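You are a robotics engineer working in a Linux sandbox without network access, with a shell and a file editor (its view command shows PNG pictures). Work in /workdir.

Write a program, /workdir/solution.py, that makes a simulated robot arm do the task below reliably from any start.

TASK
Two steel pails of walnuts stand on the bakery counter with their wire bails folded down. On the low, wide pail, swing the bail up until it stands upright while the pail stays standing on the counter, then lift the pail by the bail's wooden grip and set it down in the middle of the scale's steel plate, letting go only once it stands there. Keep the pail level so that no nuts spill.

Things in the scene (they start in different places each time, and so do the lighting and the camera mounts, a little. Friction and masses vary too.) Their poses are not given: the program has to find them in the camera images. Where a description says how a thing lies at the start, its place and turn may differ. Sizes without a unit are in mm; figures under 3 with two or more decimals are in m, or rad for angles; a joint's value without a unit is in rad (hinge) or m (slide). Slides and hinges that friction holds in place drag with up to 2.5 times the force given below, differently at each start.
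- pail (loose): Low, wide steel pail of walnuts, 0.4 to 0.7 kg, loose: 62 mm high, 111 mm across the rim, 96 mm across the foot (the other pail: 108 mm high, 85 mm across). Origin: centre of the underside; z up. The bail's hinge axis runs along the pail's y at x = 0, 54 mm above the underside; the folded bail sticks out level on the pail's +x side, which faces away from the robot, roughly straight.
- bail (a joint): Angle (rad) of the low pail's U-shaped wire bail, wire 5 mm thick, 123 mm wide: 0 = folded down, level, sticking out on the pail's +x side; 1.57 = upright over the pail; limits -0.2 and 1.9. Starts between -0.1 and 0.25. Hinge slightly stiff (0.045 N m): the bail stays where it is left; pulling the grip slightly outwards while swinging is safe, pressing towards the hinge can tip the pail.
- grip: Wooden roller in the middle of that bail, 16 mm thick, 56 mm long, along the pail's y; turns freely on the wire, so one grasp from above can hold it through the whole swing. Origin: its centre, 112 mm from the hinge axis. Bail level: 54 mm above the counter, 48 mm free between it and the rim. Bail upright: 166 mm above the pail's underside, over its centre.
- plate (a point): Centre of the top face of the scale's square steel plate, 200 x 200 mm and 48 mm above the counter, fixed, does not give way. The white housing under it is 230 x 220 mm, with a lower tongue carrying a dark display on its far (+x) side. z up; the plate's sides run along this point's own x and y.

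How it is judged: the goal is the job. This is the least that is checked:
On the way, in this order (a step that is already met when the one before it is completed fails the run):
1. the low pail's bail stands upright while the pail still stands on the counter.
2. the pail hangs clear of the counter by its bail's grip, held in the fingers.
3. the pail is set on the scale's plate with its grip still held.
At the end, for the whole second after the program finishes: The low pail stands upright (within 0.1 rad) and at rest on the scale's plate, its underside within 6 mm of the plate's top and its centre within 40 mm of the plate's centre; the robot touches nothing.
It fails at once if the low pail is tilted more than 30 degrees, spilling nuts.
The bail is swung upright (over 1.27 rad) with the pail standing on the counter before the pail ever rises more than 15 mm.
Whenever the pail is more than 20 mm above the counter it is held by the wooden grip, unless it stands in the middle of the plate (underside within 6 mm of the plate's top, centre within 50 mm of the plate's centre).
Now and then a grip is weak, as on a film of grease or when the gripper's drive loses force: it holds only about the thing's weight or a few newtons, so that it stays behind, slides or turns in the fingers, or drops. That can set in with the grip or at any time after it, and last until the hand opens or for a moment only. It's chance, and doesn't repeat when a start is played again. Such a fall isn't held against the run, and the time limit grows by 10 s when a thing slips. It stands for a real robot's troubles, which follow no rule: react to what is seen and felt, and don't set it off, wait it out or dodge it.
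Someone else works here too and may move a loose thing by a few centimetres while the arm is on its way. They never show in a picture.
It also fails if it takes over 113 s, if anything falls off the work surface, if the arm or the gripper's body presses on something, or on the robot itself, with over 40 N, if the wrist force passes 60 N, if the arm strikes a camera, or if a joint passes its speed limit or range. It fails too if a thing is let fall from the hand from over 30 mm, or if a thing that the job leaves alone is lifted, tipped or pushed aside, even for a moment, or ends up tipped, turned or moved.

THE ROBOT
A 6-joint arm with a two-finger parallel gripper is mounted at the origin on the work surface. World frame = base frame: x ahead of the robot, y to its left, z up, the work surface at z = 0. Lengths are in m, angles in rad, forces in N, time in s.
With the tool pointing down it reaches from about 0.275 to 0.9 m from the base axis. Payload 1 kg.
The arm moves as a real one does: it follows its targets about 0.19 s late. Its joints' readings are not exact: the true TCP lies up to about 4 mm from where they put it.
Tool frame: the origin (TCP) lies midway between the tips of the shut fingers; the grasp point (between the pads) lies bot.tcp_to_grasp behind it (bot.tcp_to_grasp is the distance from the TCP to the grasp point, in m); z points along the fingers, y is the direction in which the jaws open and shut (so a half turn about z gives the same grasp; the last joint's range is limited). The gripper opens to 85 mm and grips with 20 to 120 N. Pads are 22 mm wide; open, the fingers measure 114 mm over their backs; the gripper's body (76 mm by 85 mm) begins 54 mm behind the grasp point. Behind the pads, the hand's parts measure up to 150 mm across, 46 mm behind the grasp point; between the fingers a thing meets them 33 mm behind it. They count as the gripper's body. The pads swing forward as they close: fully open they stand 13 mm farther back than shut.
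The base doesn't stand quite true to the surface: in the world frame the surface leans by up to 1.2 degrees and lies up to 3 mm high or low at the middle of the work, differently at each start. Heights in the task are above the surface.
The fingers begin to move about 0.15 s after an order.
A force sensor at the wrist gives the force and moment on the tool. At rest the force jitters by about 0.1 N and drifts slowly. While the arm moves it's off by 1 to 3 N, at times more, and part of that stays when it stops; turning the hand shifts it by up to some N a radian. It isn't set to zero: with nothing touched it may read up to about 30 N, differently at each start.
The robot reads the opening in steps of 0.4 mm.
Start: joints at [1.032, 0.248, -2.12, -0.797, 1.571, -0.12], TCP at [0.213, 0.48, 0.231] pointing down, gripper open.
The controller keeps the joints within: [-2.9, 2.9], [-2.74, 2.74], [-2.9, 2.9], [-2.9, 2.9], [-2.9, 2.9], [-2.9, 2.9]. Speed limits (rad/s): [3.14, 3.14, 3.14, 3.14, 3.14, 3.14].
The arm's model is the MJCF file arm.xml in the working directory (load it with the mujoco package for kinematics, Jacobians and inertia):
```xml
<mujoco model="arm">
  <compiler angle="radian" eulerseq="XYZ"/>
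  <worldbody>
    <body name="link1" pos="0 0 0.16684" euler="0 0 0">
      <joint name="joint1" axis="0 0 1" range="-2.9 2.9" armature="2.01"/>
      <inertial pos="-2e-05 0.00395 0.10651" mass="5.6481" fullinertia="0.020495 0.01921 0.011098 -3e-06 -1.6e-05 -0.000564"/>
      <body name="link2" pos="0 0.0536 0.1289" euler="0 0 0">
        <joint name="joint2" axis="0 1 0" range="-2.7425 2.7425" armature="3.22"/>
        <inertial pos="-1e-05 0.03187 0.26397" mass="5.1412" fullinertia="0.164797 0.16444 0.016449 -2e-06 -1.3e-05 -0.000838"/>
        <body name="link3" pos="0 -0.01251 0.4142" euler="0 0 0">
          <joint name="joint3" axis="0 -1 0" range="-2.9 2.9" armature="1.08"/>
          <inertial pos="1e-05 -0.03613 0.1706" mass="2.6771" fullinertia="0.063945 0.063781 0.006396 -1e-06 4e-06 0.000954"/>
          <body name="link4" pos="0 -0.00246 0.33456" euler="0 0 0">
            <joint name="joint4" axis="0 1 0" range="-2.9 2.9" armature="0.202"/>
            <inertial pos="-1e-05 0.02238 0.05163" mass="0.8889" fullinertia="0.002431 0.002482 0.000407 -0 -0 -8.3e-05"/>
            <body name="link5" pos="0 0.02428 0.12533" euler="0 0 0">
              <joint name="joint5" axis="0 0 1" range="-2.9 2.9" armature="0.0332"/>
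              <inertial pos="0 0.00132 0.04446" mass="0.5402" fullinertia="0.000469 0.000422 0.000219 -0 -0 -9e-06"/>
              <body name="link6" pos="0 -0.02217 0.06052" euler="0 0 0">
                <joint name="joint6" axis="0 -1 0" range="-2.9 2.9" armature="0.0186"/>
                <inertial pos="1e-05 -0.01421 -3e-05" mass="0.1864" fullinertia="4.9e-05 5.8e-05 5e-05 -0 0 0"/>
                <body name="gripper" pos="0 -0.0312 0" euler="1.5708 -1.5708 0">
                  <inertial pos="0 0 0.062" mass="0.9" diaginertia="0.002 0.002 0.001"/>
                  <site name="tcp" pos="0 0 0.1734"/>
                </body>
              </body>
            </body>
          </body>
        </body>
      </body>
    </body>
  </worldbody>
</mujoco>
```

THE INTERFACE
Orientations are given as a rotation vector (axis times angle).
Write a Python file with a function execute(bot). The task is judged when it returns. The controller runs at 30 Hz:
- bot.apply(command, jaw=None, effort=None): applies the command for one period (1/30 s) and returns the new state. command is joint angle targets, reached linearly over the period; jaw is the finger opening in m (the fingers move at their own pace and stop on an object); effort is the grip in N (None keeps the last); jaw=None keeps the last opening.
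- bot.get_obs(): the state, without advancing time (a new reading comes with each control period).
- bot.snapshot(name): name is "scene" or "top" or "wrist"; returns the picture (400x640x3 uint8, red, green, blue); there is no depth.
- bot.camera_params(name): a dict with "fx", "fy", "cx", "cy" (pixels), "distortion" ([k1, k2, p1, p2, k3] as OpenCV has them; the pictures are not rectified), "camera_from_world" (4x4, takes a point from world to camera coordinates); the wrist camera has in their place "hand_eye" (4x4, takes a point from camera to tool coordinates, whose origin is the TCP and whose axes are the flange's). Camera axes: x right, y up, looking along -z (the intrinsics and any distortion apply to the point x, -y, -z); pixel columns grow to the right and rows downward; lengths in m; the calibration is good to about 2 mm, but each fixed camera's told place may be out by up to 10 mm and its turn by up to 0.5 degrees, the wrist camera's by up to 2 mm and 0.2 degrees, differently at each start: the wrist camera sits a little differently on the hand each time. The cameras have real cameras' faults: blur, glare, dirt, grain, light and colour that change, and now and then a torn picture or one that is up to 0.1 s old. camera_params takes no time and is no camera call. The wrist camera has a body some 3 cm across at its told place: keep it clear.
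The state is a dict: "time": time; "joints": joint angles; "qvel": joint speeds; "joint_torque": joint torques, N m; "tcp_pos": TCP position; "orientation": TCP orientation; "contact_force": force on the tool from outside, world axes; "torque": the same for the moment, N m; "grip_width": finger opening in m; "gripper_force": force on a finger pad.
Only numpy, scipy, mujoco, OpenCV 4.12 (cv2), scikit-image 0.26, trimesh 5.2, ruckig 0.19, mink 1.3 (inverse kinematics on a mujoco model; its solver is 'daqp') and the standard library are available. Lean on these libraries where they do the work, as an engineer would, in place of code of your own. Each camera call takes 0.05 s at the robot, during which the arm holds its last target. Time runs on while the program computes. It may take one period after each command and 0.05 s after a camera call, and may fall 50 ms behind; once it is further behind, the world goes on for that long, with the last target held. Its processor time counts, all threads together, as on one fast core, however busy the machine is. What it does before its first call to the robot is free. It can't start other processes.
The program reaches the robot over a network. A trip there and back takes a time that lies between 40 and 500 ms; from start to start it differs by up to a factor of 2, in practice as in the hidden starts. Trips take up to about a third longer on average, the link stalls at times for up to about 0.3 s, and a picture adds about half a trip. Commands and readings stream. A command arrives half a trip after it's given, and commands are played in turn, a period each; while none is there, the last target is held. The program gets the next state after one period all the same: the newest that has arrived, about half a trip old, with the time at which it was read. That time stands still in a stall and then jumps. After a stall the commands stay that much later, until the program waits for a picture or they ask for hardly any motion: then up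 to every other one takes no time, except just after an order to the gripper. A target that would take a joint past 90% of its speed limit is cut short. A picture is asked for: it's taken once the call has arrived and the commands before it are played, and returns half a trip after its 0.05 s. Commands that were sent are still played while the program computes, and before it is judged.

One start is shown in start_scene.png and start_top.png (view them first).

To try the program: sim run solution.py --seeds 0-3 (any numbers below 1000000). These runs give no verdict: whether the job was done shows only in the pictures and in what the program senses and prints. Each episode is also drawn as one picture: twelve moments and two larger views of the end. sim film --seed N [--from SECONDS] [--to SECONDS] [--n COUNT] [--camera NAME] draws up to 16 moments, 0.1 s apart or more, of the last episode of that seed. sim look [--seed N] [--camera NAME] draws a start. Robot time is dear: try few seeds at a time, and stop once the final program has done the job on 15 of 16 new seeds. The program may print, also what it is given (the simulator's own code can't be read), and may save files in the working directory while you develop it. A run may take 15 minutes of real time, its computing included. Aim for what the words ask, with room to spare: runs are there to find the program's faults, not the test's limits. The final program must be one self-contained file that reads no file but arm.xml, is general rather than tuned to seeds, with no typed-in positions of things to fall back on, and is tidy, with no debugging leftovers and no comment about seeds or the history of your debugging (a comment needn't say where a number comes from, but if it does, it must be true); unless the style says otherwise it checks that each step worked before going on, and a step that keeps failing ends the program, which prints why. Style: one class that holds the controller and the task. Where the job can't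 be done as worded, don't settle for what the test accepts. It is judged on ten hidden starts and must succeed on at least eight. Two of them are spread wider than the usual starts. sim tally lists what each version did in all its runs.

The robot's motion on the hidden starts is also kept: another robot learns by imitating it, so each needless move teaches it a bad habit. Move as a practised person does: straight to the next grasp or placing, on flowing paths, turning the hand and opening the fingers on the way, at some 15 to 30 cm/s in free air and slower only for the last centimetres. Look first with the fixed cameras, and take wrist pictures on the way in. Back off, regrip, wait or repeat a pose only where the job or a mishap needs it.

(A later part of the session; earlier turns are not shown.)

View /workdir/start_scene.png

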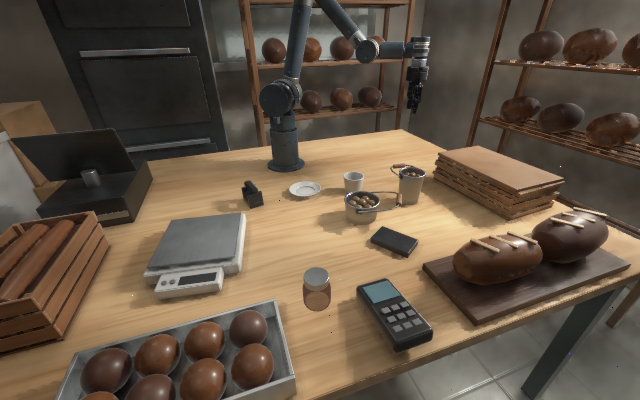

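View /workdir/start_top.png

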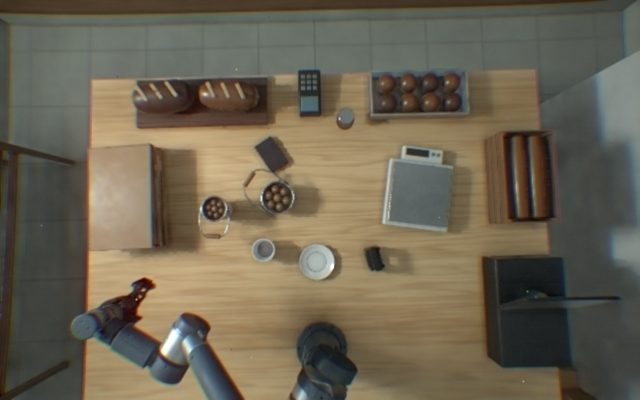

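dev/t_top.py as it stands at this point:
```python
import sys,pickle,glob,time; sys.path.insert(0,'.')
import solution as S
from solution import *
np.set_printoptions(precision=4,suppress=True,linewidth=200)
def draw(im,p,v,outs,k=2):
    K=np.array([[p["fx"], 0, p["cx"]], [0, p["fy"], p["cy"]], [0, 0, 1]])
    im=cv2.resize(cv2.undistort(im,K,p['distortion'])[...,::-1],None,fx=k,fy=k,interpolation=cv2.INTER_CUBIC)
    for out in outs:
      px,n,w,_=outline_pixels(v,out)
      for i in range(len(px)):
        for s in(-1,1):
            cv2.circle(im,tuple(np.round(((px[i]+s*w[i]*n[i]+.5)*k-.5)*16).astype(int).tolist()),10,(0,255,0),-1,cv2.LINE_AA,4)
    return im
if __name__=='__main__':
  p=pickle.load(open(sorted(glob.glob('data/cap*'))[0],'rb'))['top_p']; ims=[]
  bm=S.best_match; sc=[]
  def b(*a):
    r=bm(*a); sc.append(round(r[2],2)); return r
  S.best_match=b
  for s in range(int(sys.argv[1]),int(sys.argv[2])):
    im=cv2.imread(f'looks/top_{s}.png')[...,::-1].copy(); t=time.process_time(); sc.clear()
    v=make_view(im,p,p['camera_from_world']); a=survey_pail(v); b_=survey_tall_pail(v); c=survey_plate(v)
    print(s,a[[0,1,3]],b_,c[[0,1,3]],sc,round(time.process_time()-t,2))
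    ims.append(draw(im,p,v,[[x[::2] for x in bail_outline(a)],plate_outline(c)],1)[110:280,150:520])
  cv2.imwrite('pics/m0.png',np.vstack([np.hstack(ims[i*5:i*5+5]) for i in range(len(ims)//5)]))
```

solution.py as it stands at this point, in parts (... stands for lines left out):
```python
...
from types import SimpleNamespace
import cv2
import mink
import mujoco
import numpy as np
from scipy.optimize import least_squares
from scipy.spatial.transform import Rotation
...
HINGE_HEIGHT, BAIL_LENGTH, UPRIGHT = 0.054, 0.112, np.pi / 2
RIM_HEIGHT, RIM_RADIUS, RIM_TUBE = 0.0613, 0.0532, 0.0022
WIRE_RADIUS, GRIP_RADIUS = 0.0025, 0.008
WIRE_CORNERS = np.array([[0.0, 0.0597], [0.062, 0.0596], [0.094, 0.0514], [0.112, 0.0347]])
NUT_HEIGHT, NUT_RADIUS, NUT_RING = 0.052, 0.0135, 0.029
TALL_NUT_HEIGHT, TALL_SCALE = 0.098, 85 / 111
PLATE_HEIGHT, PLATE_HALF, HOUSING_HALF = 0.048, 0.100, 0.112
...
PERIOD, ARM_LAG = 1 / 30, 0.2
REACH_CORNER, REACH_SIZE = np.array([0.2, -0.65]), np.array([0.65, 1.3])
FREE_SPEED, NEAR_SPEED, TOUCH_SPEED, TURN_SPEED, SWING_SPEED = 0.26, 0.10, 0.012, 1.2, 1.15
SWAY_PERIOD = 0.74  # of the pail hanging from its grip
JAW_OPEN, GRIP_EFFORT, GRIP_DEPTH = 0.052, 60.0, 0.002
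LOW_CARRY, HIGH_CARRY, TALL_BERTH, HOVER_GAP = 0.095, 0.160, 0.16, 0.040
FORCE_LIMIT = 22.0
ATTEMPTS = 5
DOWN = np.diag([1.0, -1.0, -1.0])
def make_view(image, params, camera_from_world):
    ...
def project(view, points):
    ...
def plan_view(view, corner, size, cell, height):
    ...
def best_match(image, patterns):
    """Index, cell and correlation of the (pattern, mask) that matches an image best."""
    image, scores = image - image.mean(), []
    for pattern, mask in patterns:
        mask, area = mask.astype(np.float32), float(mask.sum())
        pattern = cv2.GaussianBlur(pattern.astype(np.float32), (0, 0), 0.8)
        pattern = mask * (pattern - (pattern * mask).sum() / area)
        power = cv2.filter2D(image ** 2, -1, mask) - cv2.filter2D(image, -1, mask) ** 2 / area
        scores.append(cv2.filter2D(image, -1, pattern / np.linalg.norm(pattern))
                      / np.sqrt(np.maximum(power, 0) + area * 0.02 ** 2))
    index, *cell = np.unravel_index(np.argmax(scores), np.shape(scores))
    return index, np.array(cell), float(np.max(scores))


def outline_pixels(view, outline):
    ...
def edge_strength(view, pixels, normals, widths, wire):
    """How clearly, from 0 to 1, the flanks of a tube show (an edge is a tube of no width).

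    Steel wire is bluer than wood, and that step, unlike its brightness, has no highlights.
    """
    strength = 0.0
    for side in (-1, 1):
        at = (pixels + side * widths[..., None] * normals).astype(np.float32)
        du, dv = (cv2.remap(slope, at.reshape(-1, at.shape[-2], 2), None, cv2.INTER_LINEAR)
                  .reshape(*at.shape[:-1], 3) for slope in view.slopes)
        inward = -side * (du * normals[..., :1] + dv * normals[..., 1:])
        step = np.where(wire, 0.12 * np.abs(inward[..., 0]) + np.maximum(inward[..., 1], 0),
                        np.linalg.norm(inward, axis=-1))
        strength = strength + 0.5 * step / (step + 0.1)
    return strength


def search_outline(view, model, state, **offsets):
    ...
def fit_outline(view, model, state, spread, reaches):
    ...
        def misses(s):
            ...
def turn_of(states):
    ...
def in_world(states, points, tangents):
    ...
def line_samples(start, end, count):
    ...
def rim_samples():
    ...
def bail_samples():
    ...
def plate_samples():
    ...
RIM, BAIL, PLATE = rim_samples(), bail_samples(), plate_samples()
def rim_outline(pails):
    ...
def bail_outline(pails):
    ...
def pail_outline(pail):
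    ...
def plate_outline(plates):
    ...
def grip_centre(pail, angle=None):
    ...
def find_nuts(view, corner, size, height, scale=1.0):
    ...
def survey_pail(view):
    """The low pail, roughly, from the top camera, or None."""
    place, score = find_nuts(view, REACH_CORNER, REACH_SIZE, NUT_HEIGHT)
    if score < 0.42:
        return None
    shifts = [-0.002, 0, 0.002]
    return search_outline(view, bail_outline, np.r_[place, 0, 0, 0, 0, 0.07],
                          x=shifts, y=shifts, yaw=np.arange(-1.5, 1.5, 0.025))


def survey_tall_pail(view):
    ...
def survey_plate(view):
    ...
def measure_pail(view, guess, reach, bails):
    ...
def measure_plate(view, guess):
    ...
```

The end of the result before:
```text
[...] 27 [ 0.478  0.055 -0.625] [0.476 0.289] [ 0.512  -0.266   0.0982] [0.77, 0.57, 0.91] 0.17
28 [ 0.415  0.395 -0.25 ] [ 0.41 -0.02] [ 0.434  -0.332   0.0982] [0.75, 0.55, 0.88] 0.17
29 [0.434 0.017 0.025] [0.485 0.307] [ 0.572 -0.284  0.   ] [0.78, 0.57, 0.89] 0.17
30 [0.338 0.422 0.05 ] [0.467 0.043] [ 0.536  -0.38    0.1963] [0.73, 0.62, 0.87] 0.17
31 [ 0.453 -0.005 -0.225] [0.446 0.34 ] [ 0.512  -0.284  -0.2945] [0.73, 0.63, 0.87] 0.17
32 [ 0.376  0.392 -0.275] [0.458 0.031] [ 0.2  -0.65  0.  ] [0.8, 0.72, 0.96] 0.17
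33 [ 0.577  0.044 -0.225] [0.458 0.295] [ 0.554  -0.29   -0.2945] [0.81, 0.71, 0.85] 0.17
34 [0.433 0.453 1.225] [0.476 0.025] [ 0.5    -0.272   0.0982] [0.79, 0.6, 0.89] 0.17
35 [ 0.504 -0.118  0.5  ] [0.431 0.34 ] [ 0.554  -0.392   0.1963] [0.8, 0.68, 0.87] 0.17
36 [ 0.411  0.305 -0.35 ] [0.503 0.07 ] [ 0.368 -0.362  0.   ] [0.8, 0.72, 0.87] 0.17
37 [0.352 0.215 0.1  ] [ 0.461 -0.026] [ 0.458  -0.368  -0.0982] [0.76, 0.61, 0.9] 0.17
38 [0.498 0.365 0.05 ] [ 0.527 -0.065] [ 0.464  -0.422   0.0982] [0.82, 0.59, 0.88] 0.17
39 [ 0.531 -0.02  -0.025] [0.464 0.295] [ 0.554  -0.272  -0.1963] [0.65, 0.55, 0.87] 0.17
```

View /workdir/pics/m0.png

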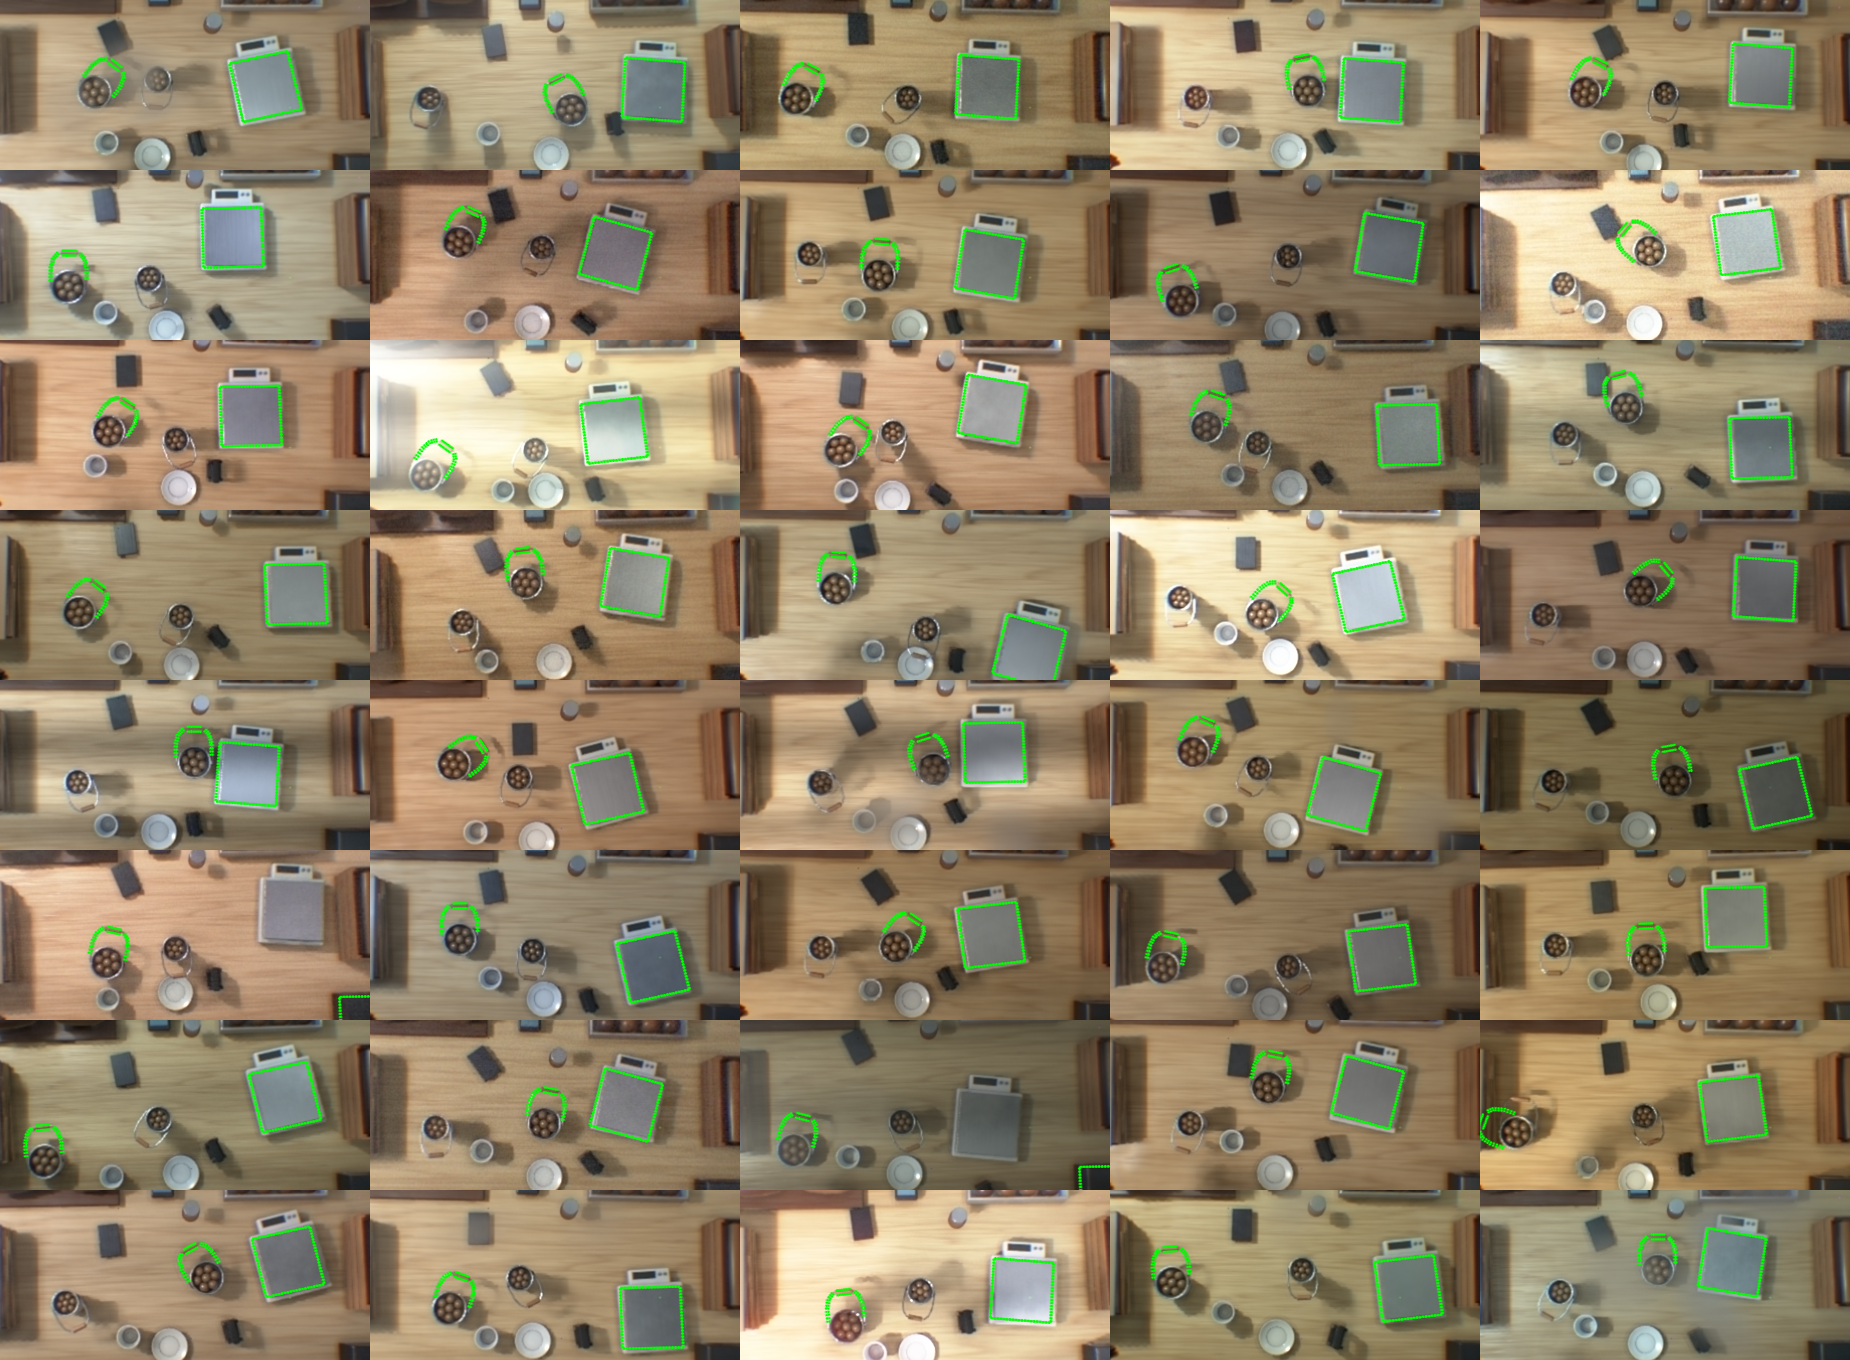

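```bash
cd /workdir; python - <<'E'
s=open('solution.py').read()
s=s.replace('''    image, scores = image - image.mean(), []
''','''    image, scores = image - image.mean(), []

    def slide(values, kernel):
        return cv2.filter2D(values, -1, kernel, borderType=cv2.BORDER_CONSTANT)

''').replace('''cv2.filter2D(image ** 2, -1, mask) - cv2.filter2D(image, -1, mask) ** 2 / area''','slide(image ** 2, mask) - slide(image, mask) ** 2 / area').replace("cv2.filter2D(image, -1, pattern / np","slide(image, pattern / np")
s=s.replace('''    strength = 0.0
    for side''','''    flanks = []
    for side''').replace('''        strength = strength + 0.5 * step / (step + 0.1)
    return strength''','''        flanks.append(step / (step + 0.1))
    return 0.15 * (flanks[0] + flanks[1]) + 0.7 * np.sqrt(flanks[0] * flanks[1])''')
s=s.replace("x=shifts, y=shifts, yaw=np.arange(-1.5, 1.5, 0.025))","x=shifts, y=shifts, yaw=np.arange(-1.3, 1.3, 0.03), bail=[-0.1, 0.1])")
s+='''

# ---------------------------------------------------------------- paths

def glide(waypoints, speeds, blend):
    """Samples, one a period, of a smooth motion through waypoints from rest to rest.

    Each leg is run at its own speed and the whole is averaged over the blend times. That
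    rounds the corners, and a blend as long as a pendulum's period leaves it at rest.
    """
    waypoints = np.array(waypoints, float)
    legs = np.linalg.norm(np.diff(waypoints, axis=0)[:, :3], axis=1) / speeds
    if waypoints.shape[1] > 3:
        legs = np.maximum(legs, np.abs(np.diff(waypoints[:, 3])) / TURN_SPEED)
    times = np.r_[0, np.cumsum(legs + 1e-6)]
    kernel = np.convolve(*(np.ones(round(seconds / PERIOD)) for seconds in blend))
    ticks = np.arange(2 - len(kernel), times[-1] / PERIOD + len(kernel)) * PERIOD
    return np.stack([np.convolve(np.interp(ticks, times, column), kernel / kernel.sum(), "valid")
                     for column in waypoints.T], axis=1)


def carry_route(start, end, tall):
    """Waypoints of the pail's underside from where it stands to just above the plate."""
    counter = min(start[2], end[2] - PLATE_HEIGHT)
    low = max(counter + LOW_CARRY, start[2] + HOVER_GAP)
    line = np.linspace(start[:2], end[:2], 50)
    if tall is not None:
        # The other pail's bail sticks out towards the robot.
        line = line[np.linalg.norm(line - tall + [0.025, 0], axis=1) < TALL_BERTH]
    over = [[*point, counter + HIGH_CARRY] for point in (*line[:1], *line[-1:])]
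    return [start, [*start[:2], low], *over, end + [0, 0, HOVER_GAP]]


# ---------------------------------------------------------------- the robot at work

class PailTask:
    """The arm's controller and the steps of the job. A step returns None or what went wrong."""

    def __init__(self, bot):
        self.bot = bot
        self.arm = mink.Configuration(mujoco.MjModel.from_xml_path("arm.xml"))
        self.tcp_task = mink.FrameTask("tcp", "site", position_cost=1.0, orientation_cost=1.0)
        self.obs = bot.get_obs()
        self.arm.update(self.obs["joints"])
        turn = Rotation.from_rotvec(self.obs["orientation"]).as_matrix() @ DOWN
        self.hand = np.r_[self.obs["tcp_pos"], Rotation.from_matrix(turn).as_euler("zxy")]
        self.pail = self.plate = self.tall = None
        self.holding = False
        self.free_force = self.obs["contact_force"]
        self.forces = [self.free_force]
        self.LOG, self.PICS = [], []  # DBG

    # ------------------------------------------------------------ controller

    def command(self, hand, jaw=None):
        """Send the hand towards a state for one period."""
        turn = mink.SO3.from_matrix(turn_of(hand) @ DOWN)
        self.tcp_task.set_target(mink.SE3.from_rotation_and_translation(turn, hand[:3]))
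        for _ in range(2):
            step = mink.solve_ik(self.arm, [self.tcp_task], 1.0, "daqp", damping=1e-8)
            self.arm.integrate_inplace(step, 1.0)
        self.hand = np.array(hand)
        self.obs = self.bot.apply(self.arm.q.copy(), jaw=jaw, effort=GRIP_EFFORT)
        self.forces = self.forces[-3:] + [self.obs["contact_force"]]
        self.LOG.append((self.hand, self.obs))  # DBG

    def force(self):
        """The force on the hand beyond what it felt when free."""
        return np.mean(self.forces, axis=0) - self.free_force

    def trouble(self):
        if self.holding and self.obs["grip_width"] < GRIP_RADIUS:
            return "the grip slipped out of the fingers"
        if np.linalg.norm(self.force()) > FORCE_LIMIT:
            return "the hand met too much resistance"
        return None

    def follow(self, path, jaw=None, guarded=True):
        """Run along a path of hand states; on trouble, brake and say what it was."""
        for index, hand in enumerate(path):
            self.command(hand, jaw)
            trouble = guarded and self.trouble()
            if trouble:
                for ahead in np.cumsum([0.8, 0.6, 0.4, 0.2]):
                    self.command(np.array([np.interp(index + ahead, np.arange(len(path)), column)
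                                           for column in np.transpose(path)]))
                return trouble
        return None

    def move(self, waypoints, speeds, jaw=None, blend=(0.4, 0.2), guarded=True):
        return self.follow(glide([self.hand, *waypoints], speeds, blend), jaw, guarded)

    def hold(self, seconds, jaw=None):
        for _ in range(round(seconds / PERIOD)):
            self.command(self.hand, jaw)

    def settle(self):
        """Hold until the readings show the arm at its target."""
        for _ in range(round(1.2 / PERIOD)):
            self.command(self.hand)
            if (np.linalg.norm(self.obs["tcp_pos"] - self.hand[:3]) < 0.0006
                    and np.abs(self.obs["qvel"]).max() < 0.01):
                break

    def picture(self, name):
        image, params = self.bot.snapshot(name), self.bot.camera_params(name)
        self.obs = self.bot.get_obs()
        self.forces = [self.obs["contact_force"]]
        self.PICS.append((name, image, params, self.obs, len(self.LOG)))  # DBG
        if name != "wrist":
            return make_view(image, params, params["camera_from_world"])
        tool = np.eye(4)
        tool[:3, :3] = Rotation.from_rotvec(self.obs["orientation"]).as_matrix()
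        tool[:3, 3] = self.obs["tcp_pos"]
        return make_view(image, params, np.linalg.inv(tool @ params["hand_eye"]))

    def shifted(self, offset):
        return self.hand + np.r_[offset, 0, 0, 0]

    def hand_yaw(self, pail):
        """The yaw that sets the jaws across the grip and turns the last joint least."""
        base_turn = np.arctan2(pail[1], pail[0]) - np.arctan2(self.hand[1], self.hand[0])
        yaws = pail[3] + np.pi / 2 + np.pi * np.arange(-3, 3)
        last_joint = self.arm.q[5] + base_turn - (yaws - self.hand[3])
        cost = np.abs(yaws - self.hand[3]) + 10 * (np.abs(last_joint) > 2.55)
        return yaws[np.argmin(cost)]

    def gripping_pose(self, grip, yaw):
        return np.r_[grip - [0, 0, self.bot.tcp_to_grasp + GRIP_DEPTH], yaw, 0, 0]

    def held_grip(self):
        """Where the grip is when it sits in the fingers as it was taken."""
        return self.hand[:3] + [0, 0, self.bot.tcp_to_grasp + GRIP_DEPTH]

    def viewing_pose(self, pail, height):
        """A hand state from which the camera sees the whole pail clear of the fingers."""
        yaw = self.hand_yaw(pail)
        camera_side = np.array([np.cos(yaw), np.sin(yaw), 0])
        bail_side = np.array([np.cos(pail[3]), np.sin(pail[3]), 0])
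        place = pail[:3] - 0.030 * camera_side + 0.025 * bail_side + [0, 0, height]
        return np.r_[place, yaw, 0, 0]

    # ------------------------------------------------------------ steps

    def survey(self):
        """Find the pails and the scale with the top camera."""
        for _ in range(ATTEMPTS):
            view = self.picture("top")
            self.pail, self.plate = survey_pail(view), survey_plate(view)
            if self.pail is not None and self.plate is not None:
                self.tall = survey_tall_pail(view)
                print("DBG survey", self.pail, self.plate, self.tall)
                return None
        return "the top camera does not show both the low pail and the scale"

    def approach(self):
        """Come in over the other things and measure the pail and its folded bail."""
        pose = self.viewing_pose(self.pail, 0.145)
        back = self.hand[:2] - pose[:2]
        share = min(0.07 / np.linalg.norm(back), 0.5)
        over = pose + share * (self.hand - pose)
        over[2] = max(over[2], 0.19)
        return (self.move([over, pose], FREE_SPEED, JAW_OPEN)
                or self.look(0.11, np.arange(-0.15, 0.3, 0.1)))

    def look(self, reach, bails):
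        """Measure the standing pail from where the hand is."""
        self.hold(ARM_LAG)
        for _ in range(3):
            pail = measure_pail(self.picture("wrist"), self.pail, reach, bails)
            if pail is not None:
                self.pail, self.free_force = pail, self.obs["contact_force"]
                return None
        return "the wrist camera does not show the pail clearly"

    def grasp(self):
        """Take the grip from above, in its middle."""
        pose = self.gripping_pose(grip_centre(self.pail), self.hand_yaw(self.pail))
        above = pose + [0, 0, 0.055, 0, 0, 0]
        trouble = self.move([above, pose], [FREE_SPEED, NEAR_SPEED], JAW_OPEN, blend=(0.3, 0.17))
        if trouble:
            return trouble
        self.hold(0.1, jaw=0.0)
        self.hold(0.4)  # DBG
        view = self.picture("wrist")
        for _ in range(round(1.5 / PERIOD)):
            if self.obs["gripper_force"] > 0.3 * GRIP_EFFORT:
                break
            self.command(self.hand)
        print("DBG grasp", self.obs["time"], self.obs["grip_width"], self.obs["gripper_force"], self.force())
        if abs(self.obs["grip_width"] - 2 * GRIP_RADIUS) > 0.005:
            return "the fingers did not close on the grip"
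        self.holding = True
        return None

    def swing(self):
        """Swing the bail upright about its hinge while the pail stands."""
        angles = glide([[self.pail[6]], [UPRIGHT]], SWING_SPEED, (0.4, 0.2))[:, 0]
        start = grip_centre(self.pail)
        trouble = self.follow([self.shifted(grip_centre(self.pail, a) - start) for a in angles])
        if trouble:
            return trouble
        self.pail[6] = UPRIGHT
        self.hold(ARM_LAG)
        self.picture("wrist")
        print("DBG swing", self.obs["time"], self.force())
        return self.trouble()

    def carry(self):
        """Lift the pail and bring it over the plate."""
        start, end = self.pail[:3], self.plate[:3]
        route = np.array(carry_route(start, end, self.tall))
        # The hand turns with the base, so that the last joint stays within its range.
        turns = np.arctan2(route[:, 1], route[:, 0]) - np.arctan2(start[1], start[0])
        path = self.hand + np.c_[route - start, turns, np.zeros((len(route), 2))]
        return self.move(path[1:], FREE_SPEED, blend=(SWAY_PERIOD, 0.27))

    def set_down(self):
        self.hold(ARM_LAG)
        view = self.picture("wrist")
        print("DBG hover", self.obs["time"], self.force(), self.obs["tcp_pos"] - self.hand[:3])
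        plate = measure_plate(view, self.plate)
        if plate is not None:
            self.plate = plate
        hanging = self.obs["contact_force"]
        end = self.gripping_pose(self.plate[:3] + [0, 0, HINGE_HEIGHT + BAIL_LENGTH], self.hand[3])
        self.move([end + [0, 0, 0.005, 0, 0, 0]], NEAR_SPEED, blend=(SWAY_PERIOD, 0.1))
        for k in range(14):
            self.move([self.shifted([0, 0, -0.001])], TOUCH_SPEED, blend=(0.07, 0.07))
            self.hold(0.9)
            print("DBG touch", round((self.hand[2] - end[2]) * 1e3, 1), round((self.obs["tcp_pos"][2] - end[2]) * 1e3, 1), np.mean(self.forces, 0) - hanging)
            if np.mean(self.forces, 0)[2] - hanging[2] > 14:
                break
        return None

    def release(self):
        self.holding = False
        self.hold(0.45, JAW_OPEN)
        self.move([self.shifted([0, 0, 0.07])], FREE_SPEED, guarded=False)
        self.hold(ARM_LAG)
        self.picture("wrist")
        return None

    def run(self):
        print(self.survey() or self.approach() or self.grasp() or self.swing() or self.carry()
              or self.set_down() or self.release())


def execute(bot):
    np.set_printoptions(precision=4, suppress=True, linewidth=200)  # DBG
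    task = PailTask(bot)
    try:  # DBG
        task.run()
    finally:  # DBG
        import pickle  # DBG
        pickle.dump(dict(log=task.LOG, pics=task.PICS), open("data/r_%.2f_%.2f.pkl" % tuple(task.plate[:2]), "wb"))  # DBG
'''
open('solution.py','w').write(s)
E
python dev/t_top.py 0 40 | awk '{print $1,$2,$3,$4,$5, $(NF-1)}' | column -c 200; sim run solution.py --seeds 0,1,11
```

```text
seed 0: ran (32.7 s, 0.42 s of it while the program computed)
  peaks (forces smoothed over 0.04 s; joint_speed as a share of its limit): {'wrist_N': 10.42, 'joint_speed': 0.2}
  printed:
    DBG survey [ 0.505  0.233  0.    -0.64   0.     0.    -0.03 ] [ 0.512  -0.326   0.048   0.1963  0.      0.    ] [0.536 0.025]
    DBG pail [ 0.494   0.2264  0.0015 -0.5925  0.006  -0.0013 -0.0753] 0.7037074565887451 0.7833333333333333 0.9655172413793104
    DBG grasp 6.5083 0.014076 58.42875123023987 [-0.2901 -0.0067  0.0402]
    DBG swing 9.4083 [-0.5023 -2.5912 10.3368]
    DBG hover 13.9083 [ 1.2926 -1.3317 -4.464 ] [0.0001 0.0003 0.0002]
    DBG plate [ 0.5091 -0.3422  0.0499  0.1768 -0.0024  0.0107] [0.95 0.15 0.5  0.95]
    DBG touch 4.0 4.1 [ 0.0078  0.0054 -0.0195]
    DBG touch 3.0 3.0 [-0.0096  0.1579  0.0486]
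    DBG touch 2.0 2.0 [-0.0301 -0.1772 -0.0054]
    DBG touch 1.0 1.0 [-0.0555 -0.0022 -0.1127]
    DBG touch -0.0 -0.0 [ 0.0105  0.1271 -0.0017]
    DBG touch -1.0 -0.9 [-0.0302 -0.0219 -0.0431]
    DBG touch -2.0 -2.1 [-0.0119  0.2131 -0.0711]
    DBG touch -3.0 -3.0 [-0.0649  0.0578 -0.0042]
    DBG touch -4.0 -4.1 [-0.0947  0.1322 -0.0093]
    DBG touch -5.0 -4.7 [0.107  0.1652 1.2093]
    DBG touch -6.0 -4.9 [0.9332 0.3346 6.1054]
    DBG touch -7.0 -5.1 [ 1.031  0.155 12.553]
    DBG touch -8.0 -5.2 [-0.2942  0.228  15.0749]
    None
seed 1: ran (33.49 s, 0.41 s of it while the program computed)
  peaks (forces smoothed over 0.04 s; joint_speed as a share of its limit): {'wrist_N': 8.02, 'joint_speed': 0.33}
  printed:
    DBG survey [ 0.432 -0.097  0.     0.44   0.     0.    -0.03 ] [ 0.494  -0.374   0.048  -0.0982  0.      0.    ] [0.476 0.358]
    DBG pail [ 0.4383 -0.1108 -0.003   0.4291  0.0025  0.0001  0.1534] 0.7930659651756287 0.8166666666666667 0.9137931034482759
    DBG grasp 7.4667 0.014467 58.421754240989685 [-0.5985 -0.1338  0.7331]
    DBG swing 10.2 [ 0.8516  0.2741 -2.6558]
    DBG hover 13.4833 [-0.2989 -0.4817 -5.8631] [-0.0001  0.0003 -0.    ]
    DBG plate [ 0.5061 -0.3915  0.05   -0.0879 -0.0063  0.0005] [0.65 1.   0.7  0.3 ]
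    DBG touch 4.0 4.3 [ 0.0273 -0.0397 -0.137 ]
    DBG touch 3.0 3.7 [-0.0728 -0.042   0.0234]
    DBG touch 2.0 2.1 [0.0774 0.0221 0.0265]
    DBG touch 1.0 1.0 [ 0.0546 -0.1248  0.0331]
    DBG touch 0.0 0.1 [ 0.0545 -0.1514 -0.0258]
    DBG touch -1.0 -0.9 [ 0.1029 -0.1806 -0.0048]
    DBG touch -2.0 -2.0 [ 0.1341 -0.1054 -0.0806]
    DBG touch -3.0 -2.9 [ 0.1016 -0.0844  0.0891]
    DBG touch -4.0 -4.0 [ 0.0701 -0.1088  0.1517]
    DBG touch -5.0 -5.0 [ 0.0958 -0.0784  0.1768]
    DBG touch -6.0 -6.1 [ 0.2943  0.0241 -0.0786]
    DBG touch -7.0 -6.4 [-0.0239  0.2477  2.0624]
    DBG touch -8.0 -6.5 [-0.7328  1.5325  9.121 ]
    DBG touch -9.0 -6.6 [-0.6288  2.6209 13.4033]
    None
seed 11: ran (32.37 s, 0.41 s of it while the program computed)
  peaks (forces smoothed over 0.04 s; joint_speed as a share of its limit): {'wrist_N': 11.07, 'joint_speed': 0.19}
  printed:
    DBG survey [ 0.348  0.386  0.    -0.58   0.     0.    -0.03 ] [ 0.494  -0.242   0.048   0.0982  0.      0.    ] [0.428 0.025]
    DBG pail [ 0.3588  0.3821 -0.0093 -0.5735  0.0028 -0.0014  0.0034] 0.7012419700622559 0.8333333333333334 0.9827586206896551
    DBG grasp 6.2 0.014076 58.447274565696716 [ 0.0799 -0.2848  0.1617]
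    DBG swing 9.2 [ 1.1416 -0.5958 -0.6497]
    DBG hover 14.375 [-0.2675  0.7578 -4.358 ] [0.0001 0.0003 0.0002]
    DBG plate [ 0.5003 -0.2457  0.0472  0.0773 -0.0029  0.0013] [0.85 1.   0.25 0.95]
    DBG touch 4.0 4.4 [ 0.0285 -0.3127 -0.1247]
    DBG touch 3.0 3.0 [ 0.1413 -0.4627 -0.1234]
    DBG touch 2.0 2.0 [ 0.028  -0.3917 -0.1418]
    DBG touch 1.0 1.0 [ 0.1709 -0.299  -0.0375]
    DBG touch 0.0 -0.0 [-0.107  -0.4156 -0.0742]
    DBG touch -1.0 -1.0 [-0.1212 -0.2008 -0.0214]
    DBG touch -2.0 -2.1 [-0.1201 -0.2668 -0.0631]
    DBG touch -3.0 -3.1 [-0.0101 -0.4261  0.0076]
    DBG touch -4.0 -3.4 [-0.3941 -0.2904  1.4343]
    DBG touch -5.0 -3.8 [-2.1612  0.2952  8.8766]
    DBG touch -6.0 -3.9 [-2.7589  0.9578 12.2616]
    DBG touch -7.0 -3.9 [-3.4499  1.4371 14.8075]
    None
seed 0 drawn, picture: /workdir/pics/film_11_0.png
seed 1 drawn, picture: /workdir/pics/film_11_1.png
seed 11 drawn, picture: /workdir/pics/film_11_11.png
3 run
bash: column: command not found
```

View /workdir/pics/film_11_0.png

```bash
cd /workdir; cat > dev/show.py <<'E'
import sys; sys.path.insert(0,'dev')
from t_top import *
rows=[]
for f in sorted(glob.glob('data/r_*')):
    D=pickle.load(open(f,'rb')); print(f)
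    rows.append(np.hstack([p[1][...,::-1] for p in D['pics'][2:5]]))
    a,b=D['pics'][2][4],D['pics'][3][4]
    for h,o in D['log'][a:b+40:6]: print(round(o['time'],2),h[:3],o['tcp_pos'],o['contact_force']-D['pics'][1][3]['contact_force'],o['grip_width'])
cv2.imwrite('pics/m1.png',np.vstack(rows))
E
python dev/show.py
```

View /workdir/pics/m1.png

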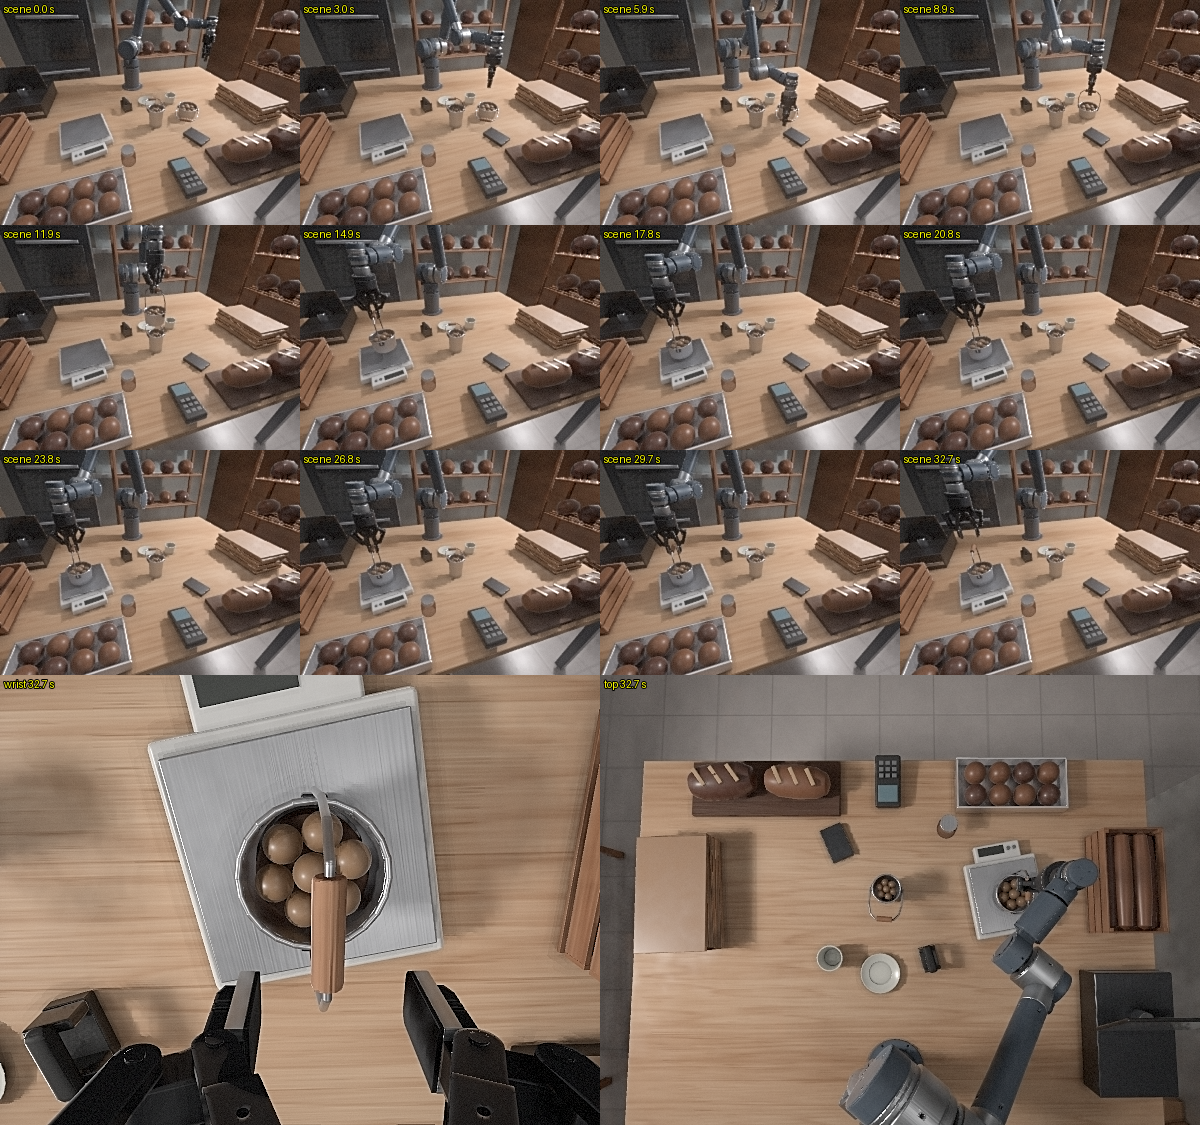

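```text
data/r_0.50_-0.25.pkl
6.23 [0.4528 0.3212 0.0244] [0.4529 0.3212 0.0246] [ 0.1185 -0.3169  0.0982] 0.014076
6.61 [0.4527 0.3212 0.0293] [0.4529 0.3212 0.0245] [-0.094  -0.1533  0.737 ] 0.014076
6.77 [0.4509 0.3223 0.0463] [0.4529 0.3212 0.0245] [-0.1356 -0.208   0.7502] 0.014076
7.02 [0.4444 0.3264 0.0702] [0.4529 0.3212 0.0245] [-0.0247 -0.2257  0.7218] 0.014076
7.17 [0.4332 0.3335 0.0922] [0.4529 0.3212 0.0245] [-0.0707 -0.2384  0.7936] 0.014076
7.29 [0.4182 0.3432 0.1107] [0.4526 0.3209 0.0252] [ 0.3283 -0.4497 -2.0335] 0.014076
7.62 [0.4    0.3549 0.1246] [0.4505 0.3228 0.0533] [-0.4722  0.1483 -1.6651] 0.014076
7.67 [0.3799 0.3679 0.1331] [0.449  0.3238 0.0592] [-0.1857  0.4056 -1.4197] 0.014076
7.87 [0.3642 0.378  0.1358] [0.4401 0.3296 0.0822] [-0.3813 -0.3264 -1.7778] 0.014076
8.21 [0.3587 0.3815 0.136 ] [0.4152 0.3455 0.1143] [ 0.7075 -0.4365 -1.1156] 0.014076
8.43 [0.3586 0.3816 0.136 ] [0.3944 0.359  0.128 ] [ 0.6237 -0.9282 -0.3008] 0.014076
9.33 [0.3586 0.3816 0.137 ] [0.3585 0.3813 0.1357] [ 1.0761 -0.5357 -0.8424] 0.014076
9.7 [0.3586 0.3816 0.1467] [0.3583 0.3814 0.1357] [ 0.9085 -0.635  -1.1696] 0.014076
9.93 [0.3589 0.38   0.1691] [0.3582 0.3814 0.1357] [ 0.7528 -0.5241 -1.2981] 0.014076
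10.12 [0.3613 0.3688 0.1985] [0.3582 0.3814 0.1357] [ 0.8137 -0.3697 -1.3355] 0.014076
10.3 [0.3666 0.3445 0.2294] [0.3579 0.3814 0.1358] [ 0.6724 -0.1223 -3.7175] 0.014076
10.43 [0.3747 0.3069 0.2532] [0.3569 0.3807 0.1375] [ 0.1587  0.1516 -4.7157] 0.014076
10.63 [0.3849 0.26   0.2696] [0.3571 0.3809 0.1509] [ 0.0864  0.0222 -4.9747] 0.014076
data/r_0.51_-0.34.pkl
6.54 [0.5866 0.1637 0.0262] [0.5867 0.1638 0.0262] [-0.2344 -0.0269  0.1979] 0.014076
6.65 [0.5868 0.1635 0.0311] [0.5867 0.1638 0.0262] [-0.3219 -0.0398  0.159 ] 0.014076
6.96 [0.5861 0.1639 0.0482] [0.5866 0.1638 0.0262] [-0.3127  0.0924  0.2138] 0.014076
7.08 [0.5813 0.167  0.0726] [0.5866 0.1638 0.0262] [-0.1682  0.0453  0.1515] 0.014076
7.35 [0.5717 0.1732 0.0956] [0.5871 0.1637 0.0306] [-0.5214 -0.1367 -0.3121] 0.014076
7.44 [0.5581 0.1823 0.1155] [0.5875 0.1637 0.0346] [-0.4399  0.0278 -1.6243] 0.014076
7.78 [0.5411 0.1936 0.1311] [0.5835 0.1649 0.0688] [ 0.0423  0.2295 -0.9328] 0.014076
7.9 [0.5216 0.2066 0.1416] [0.5788 0.1679 0.0837] [ 0.2139  0.3403 -0.5281] 0.014076
8.18 [0.5035 0.2188 0.1462] [0.5625 0.1786 0.1129] [ 0.2277 -0.5084 -0.2745] 0.014076
8.37 [0.4947 0.2247 0.1468] [0.5466 0.19   0.1285] [ 0.8847 -1.6645  0.5527] 0.014076
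8.52 [0.4938 0.2254 0.1468] [0.5324 0.1999 0.1376] [ 0.9791 -0.8478  1.7138] 0.014076
9.45 [0.4938 0.2254 0.147 ] [0.4948 0.2252 0.1486] [-0.4592 -2.6341 10.2279] 0.014076
9.66 [0.4938 0.2254 0.1527] [0.4947 0.2252 0.1485] [-0.4498 -2.7216 10.2347] 0.014076
9.88 [0.4938 0.225  0.1715] [0.4947 0.2252 0.1486] [-0.4798 -2.6095 10.2371] 0.014076
10.0 [0.4939 0.2205 0.2032] [0.4946 0.2253 0.1486] [-0.2982 -2.4318  9.5073] 0.014076
10.3 [0.4944 0.2068 0.2432] [0.4892 0.2248 0.1491] [ 0.2805 -0.2116 -5.5211] 0.014076
10.47 [0.4952 0.1801 0.2768] [0.4903 0.2253 0.1643] [ 0.7936  0.7332 -4.8045] 0.014076
10.7 [0.4965 0.1404 0.2967] [0.4898 0.222  0.1984] [ 0.6387 -0.242  -4.6302] 0.014076
data/r_0.51_-0.39.pkl
7.5 [ 0.539  -0.0649  0.0476] [ 0.5391 -0.065   0.0477] [-0.6625 -0.0464  0.6893] 0.014467
7.72 [ 0.5382 -0.0653  0.0524] [ 0.5392 -0.0649  0.0477] [-0.5277 -0.0764  0.72  ] 0.014467
7.88 [ 0.534  -0.0673  0.0689] [ 0.5392 -0.0649  0.0477] [-0.4549 -0.0805  0.612 ] 0.014467
8.11 [ 0.5238 -0.072   0.0913] [ 0.5392 -0.0649  0.0477] [-0.4571 -0.1211  0.6029] 0.014467
8.31 [ 0.5089 -0.0788  0.1112] [ 0.5389 -0.065   0.0492] [-0.9942 -0.1453 -1.8673] 0.014467
8.51 [ 0.4903 -0.0874  0.1267] [ 0.5362 -0.0652  0.0633] [ 0.0728 -0.5892 -2.0262] 0.014467
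8.72 [ 0.469  -0.0972  0.1372] [ 0.5275 -0.0696  0.0857] [-0.3201 -0.3274 -2.2577] 0.014467
8.89 [ 0.4491 -0.1063  0.1417] [ 0.5158 -0.0751  0.1038] [-0.5889 -1.0051 -2.7844] 0.014467
9.1 [ 0.4394 -0.1107  0.1423] [ 0.4996 -0.0825  0.1204] [-0.1358 -0.8258 -2.9852] 0.014467
9.24 [ 0.4383 -0.1112  0.1423] [ 0.486  -0.0887  0.1297] [ 0.3162 -0.1831 -3.0156] 0.014467
10.23 [ 0.4383 -0.1112  0.1425] [ 0.4382 -0.111   0.142 ] [ 0.7641  0.271  -2.7597] 0.014467
10.43 [ 0.4383 -0.1112  0.1482] [ 0.438  -0.1111  0.142 ] [ 0.6774  0.2908 -3.272 ] 0.014467
10.65 [ 0.4384 -0.1117  0.1666] [ 0.438  -0.1111  0.142 ] [ 0.4879  0.2844 -3.8668] 0.014467
10.82 [ 0.44   -0.1192  0.192 ] [ 0.4378 -0.1112  0.142 ] [ 0.2214  0.0921 -5.3469] 0.014467
11.02 [ 0.4444 -0.1401  0.2166] [ 0.4368 -0.1111  0.1452] [-0.0735 -0.4856 -6.3646] 0.014467
11.23 [ 0.4518 -0.1749  0.2323] [ 0.4372 -0.1114  0.1609] [-0.1138 -0.0133 -6.1888] 0.014467
11.46 [ 0.4617 -0.2218  0.2356] [ 0.4387 -0.1176  0.1867] [ 0.0429  0.3753 -6.2879] 0.014467
```

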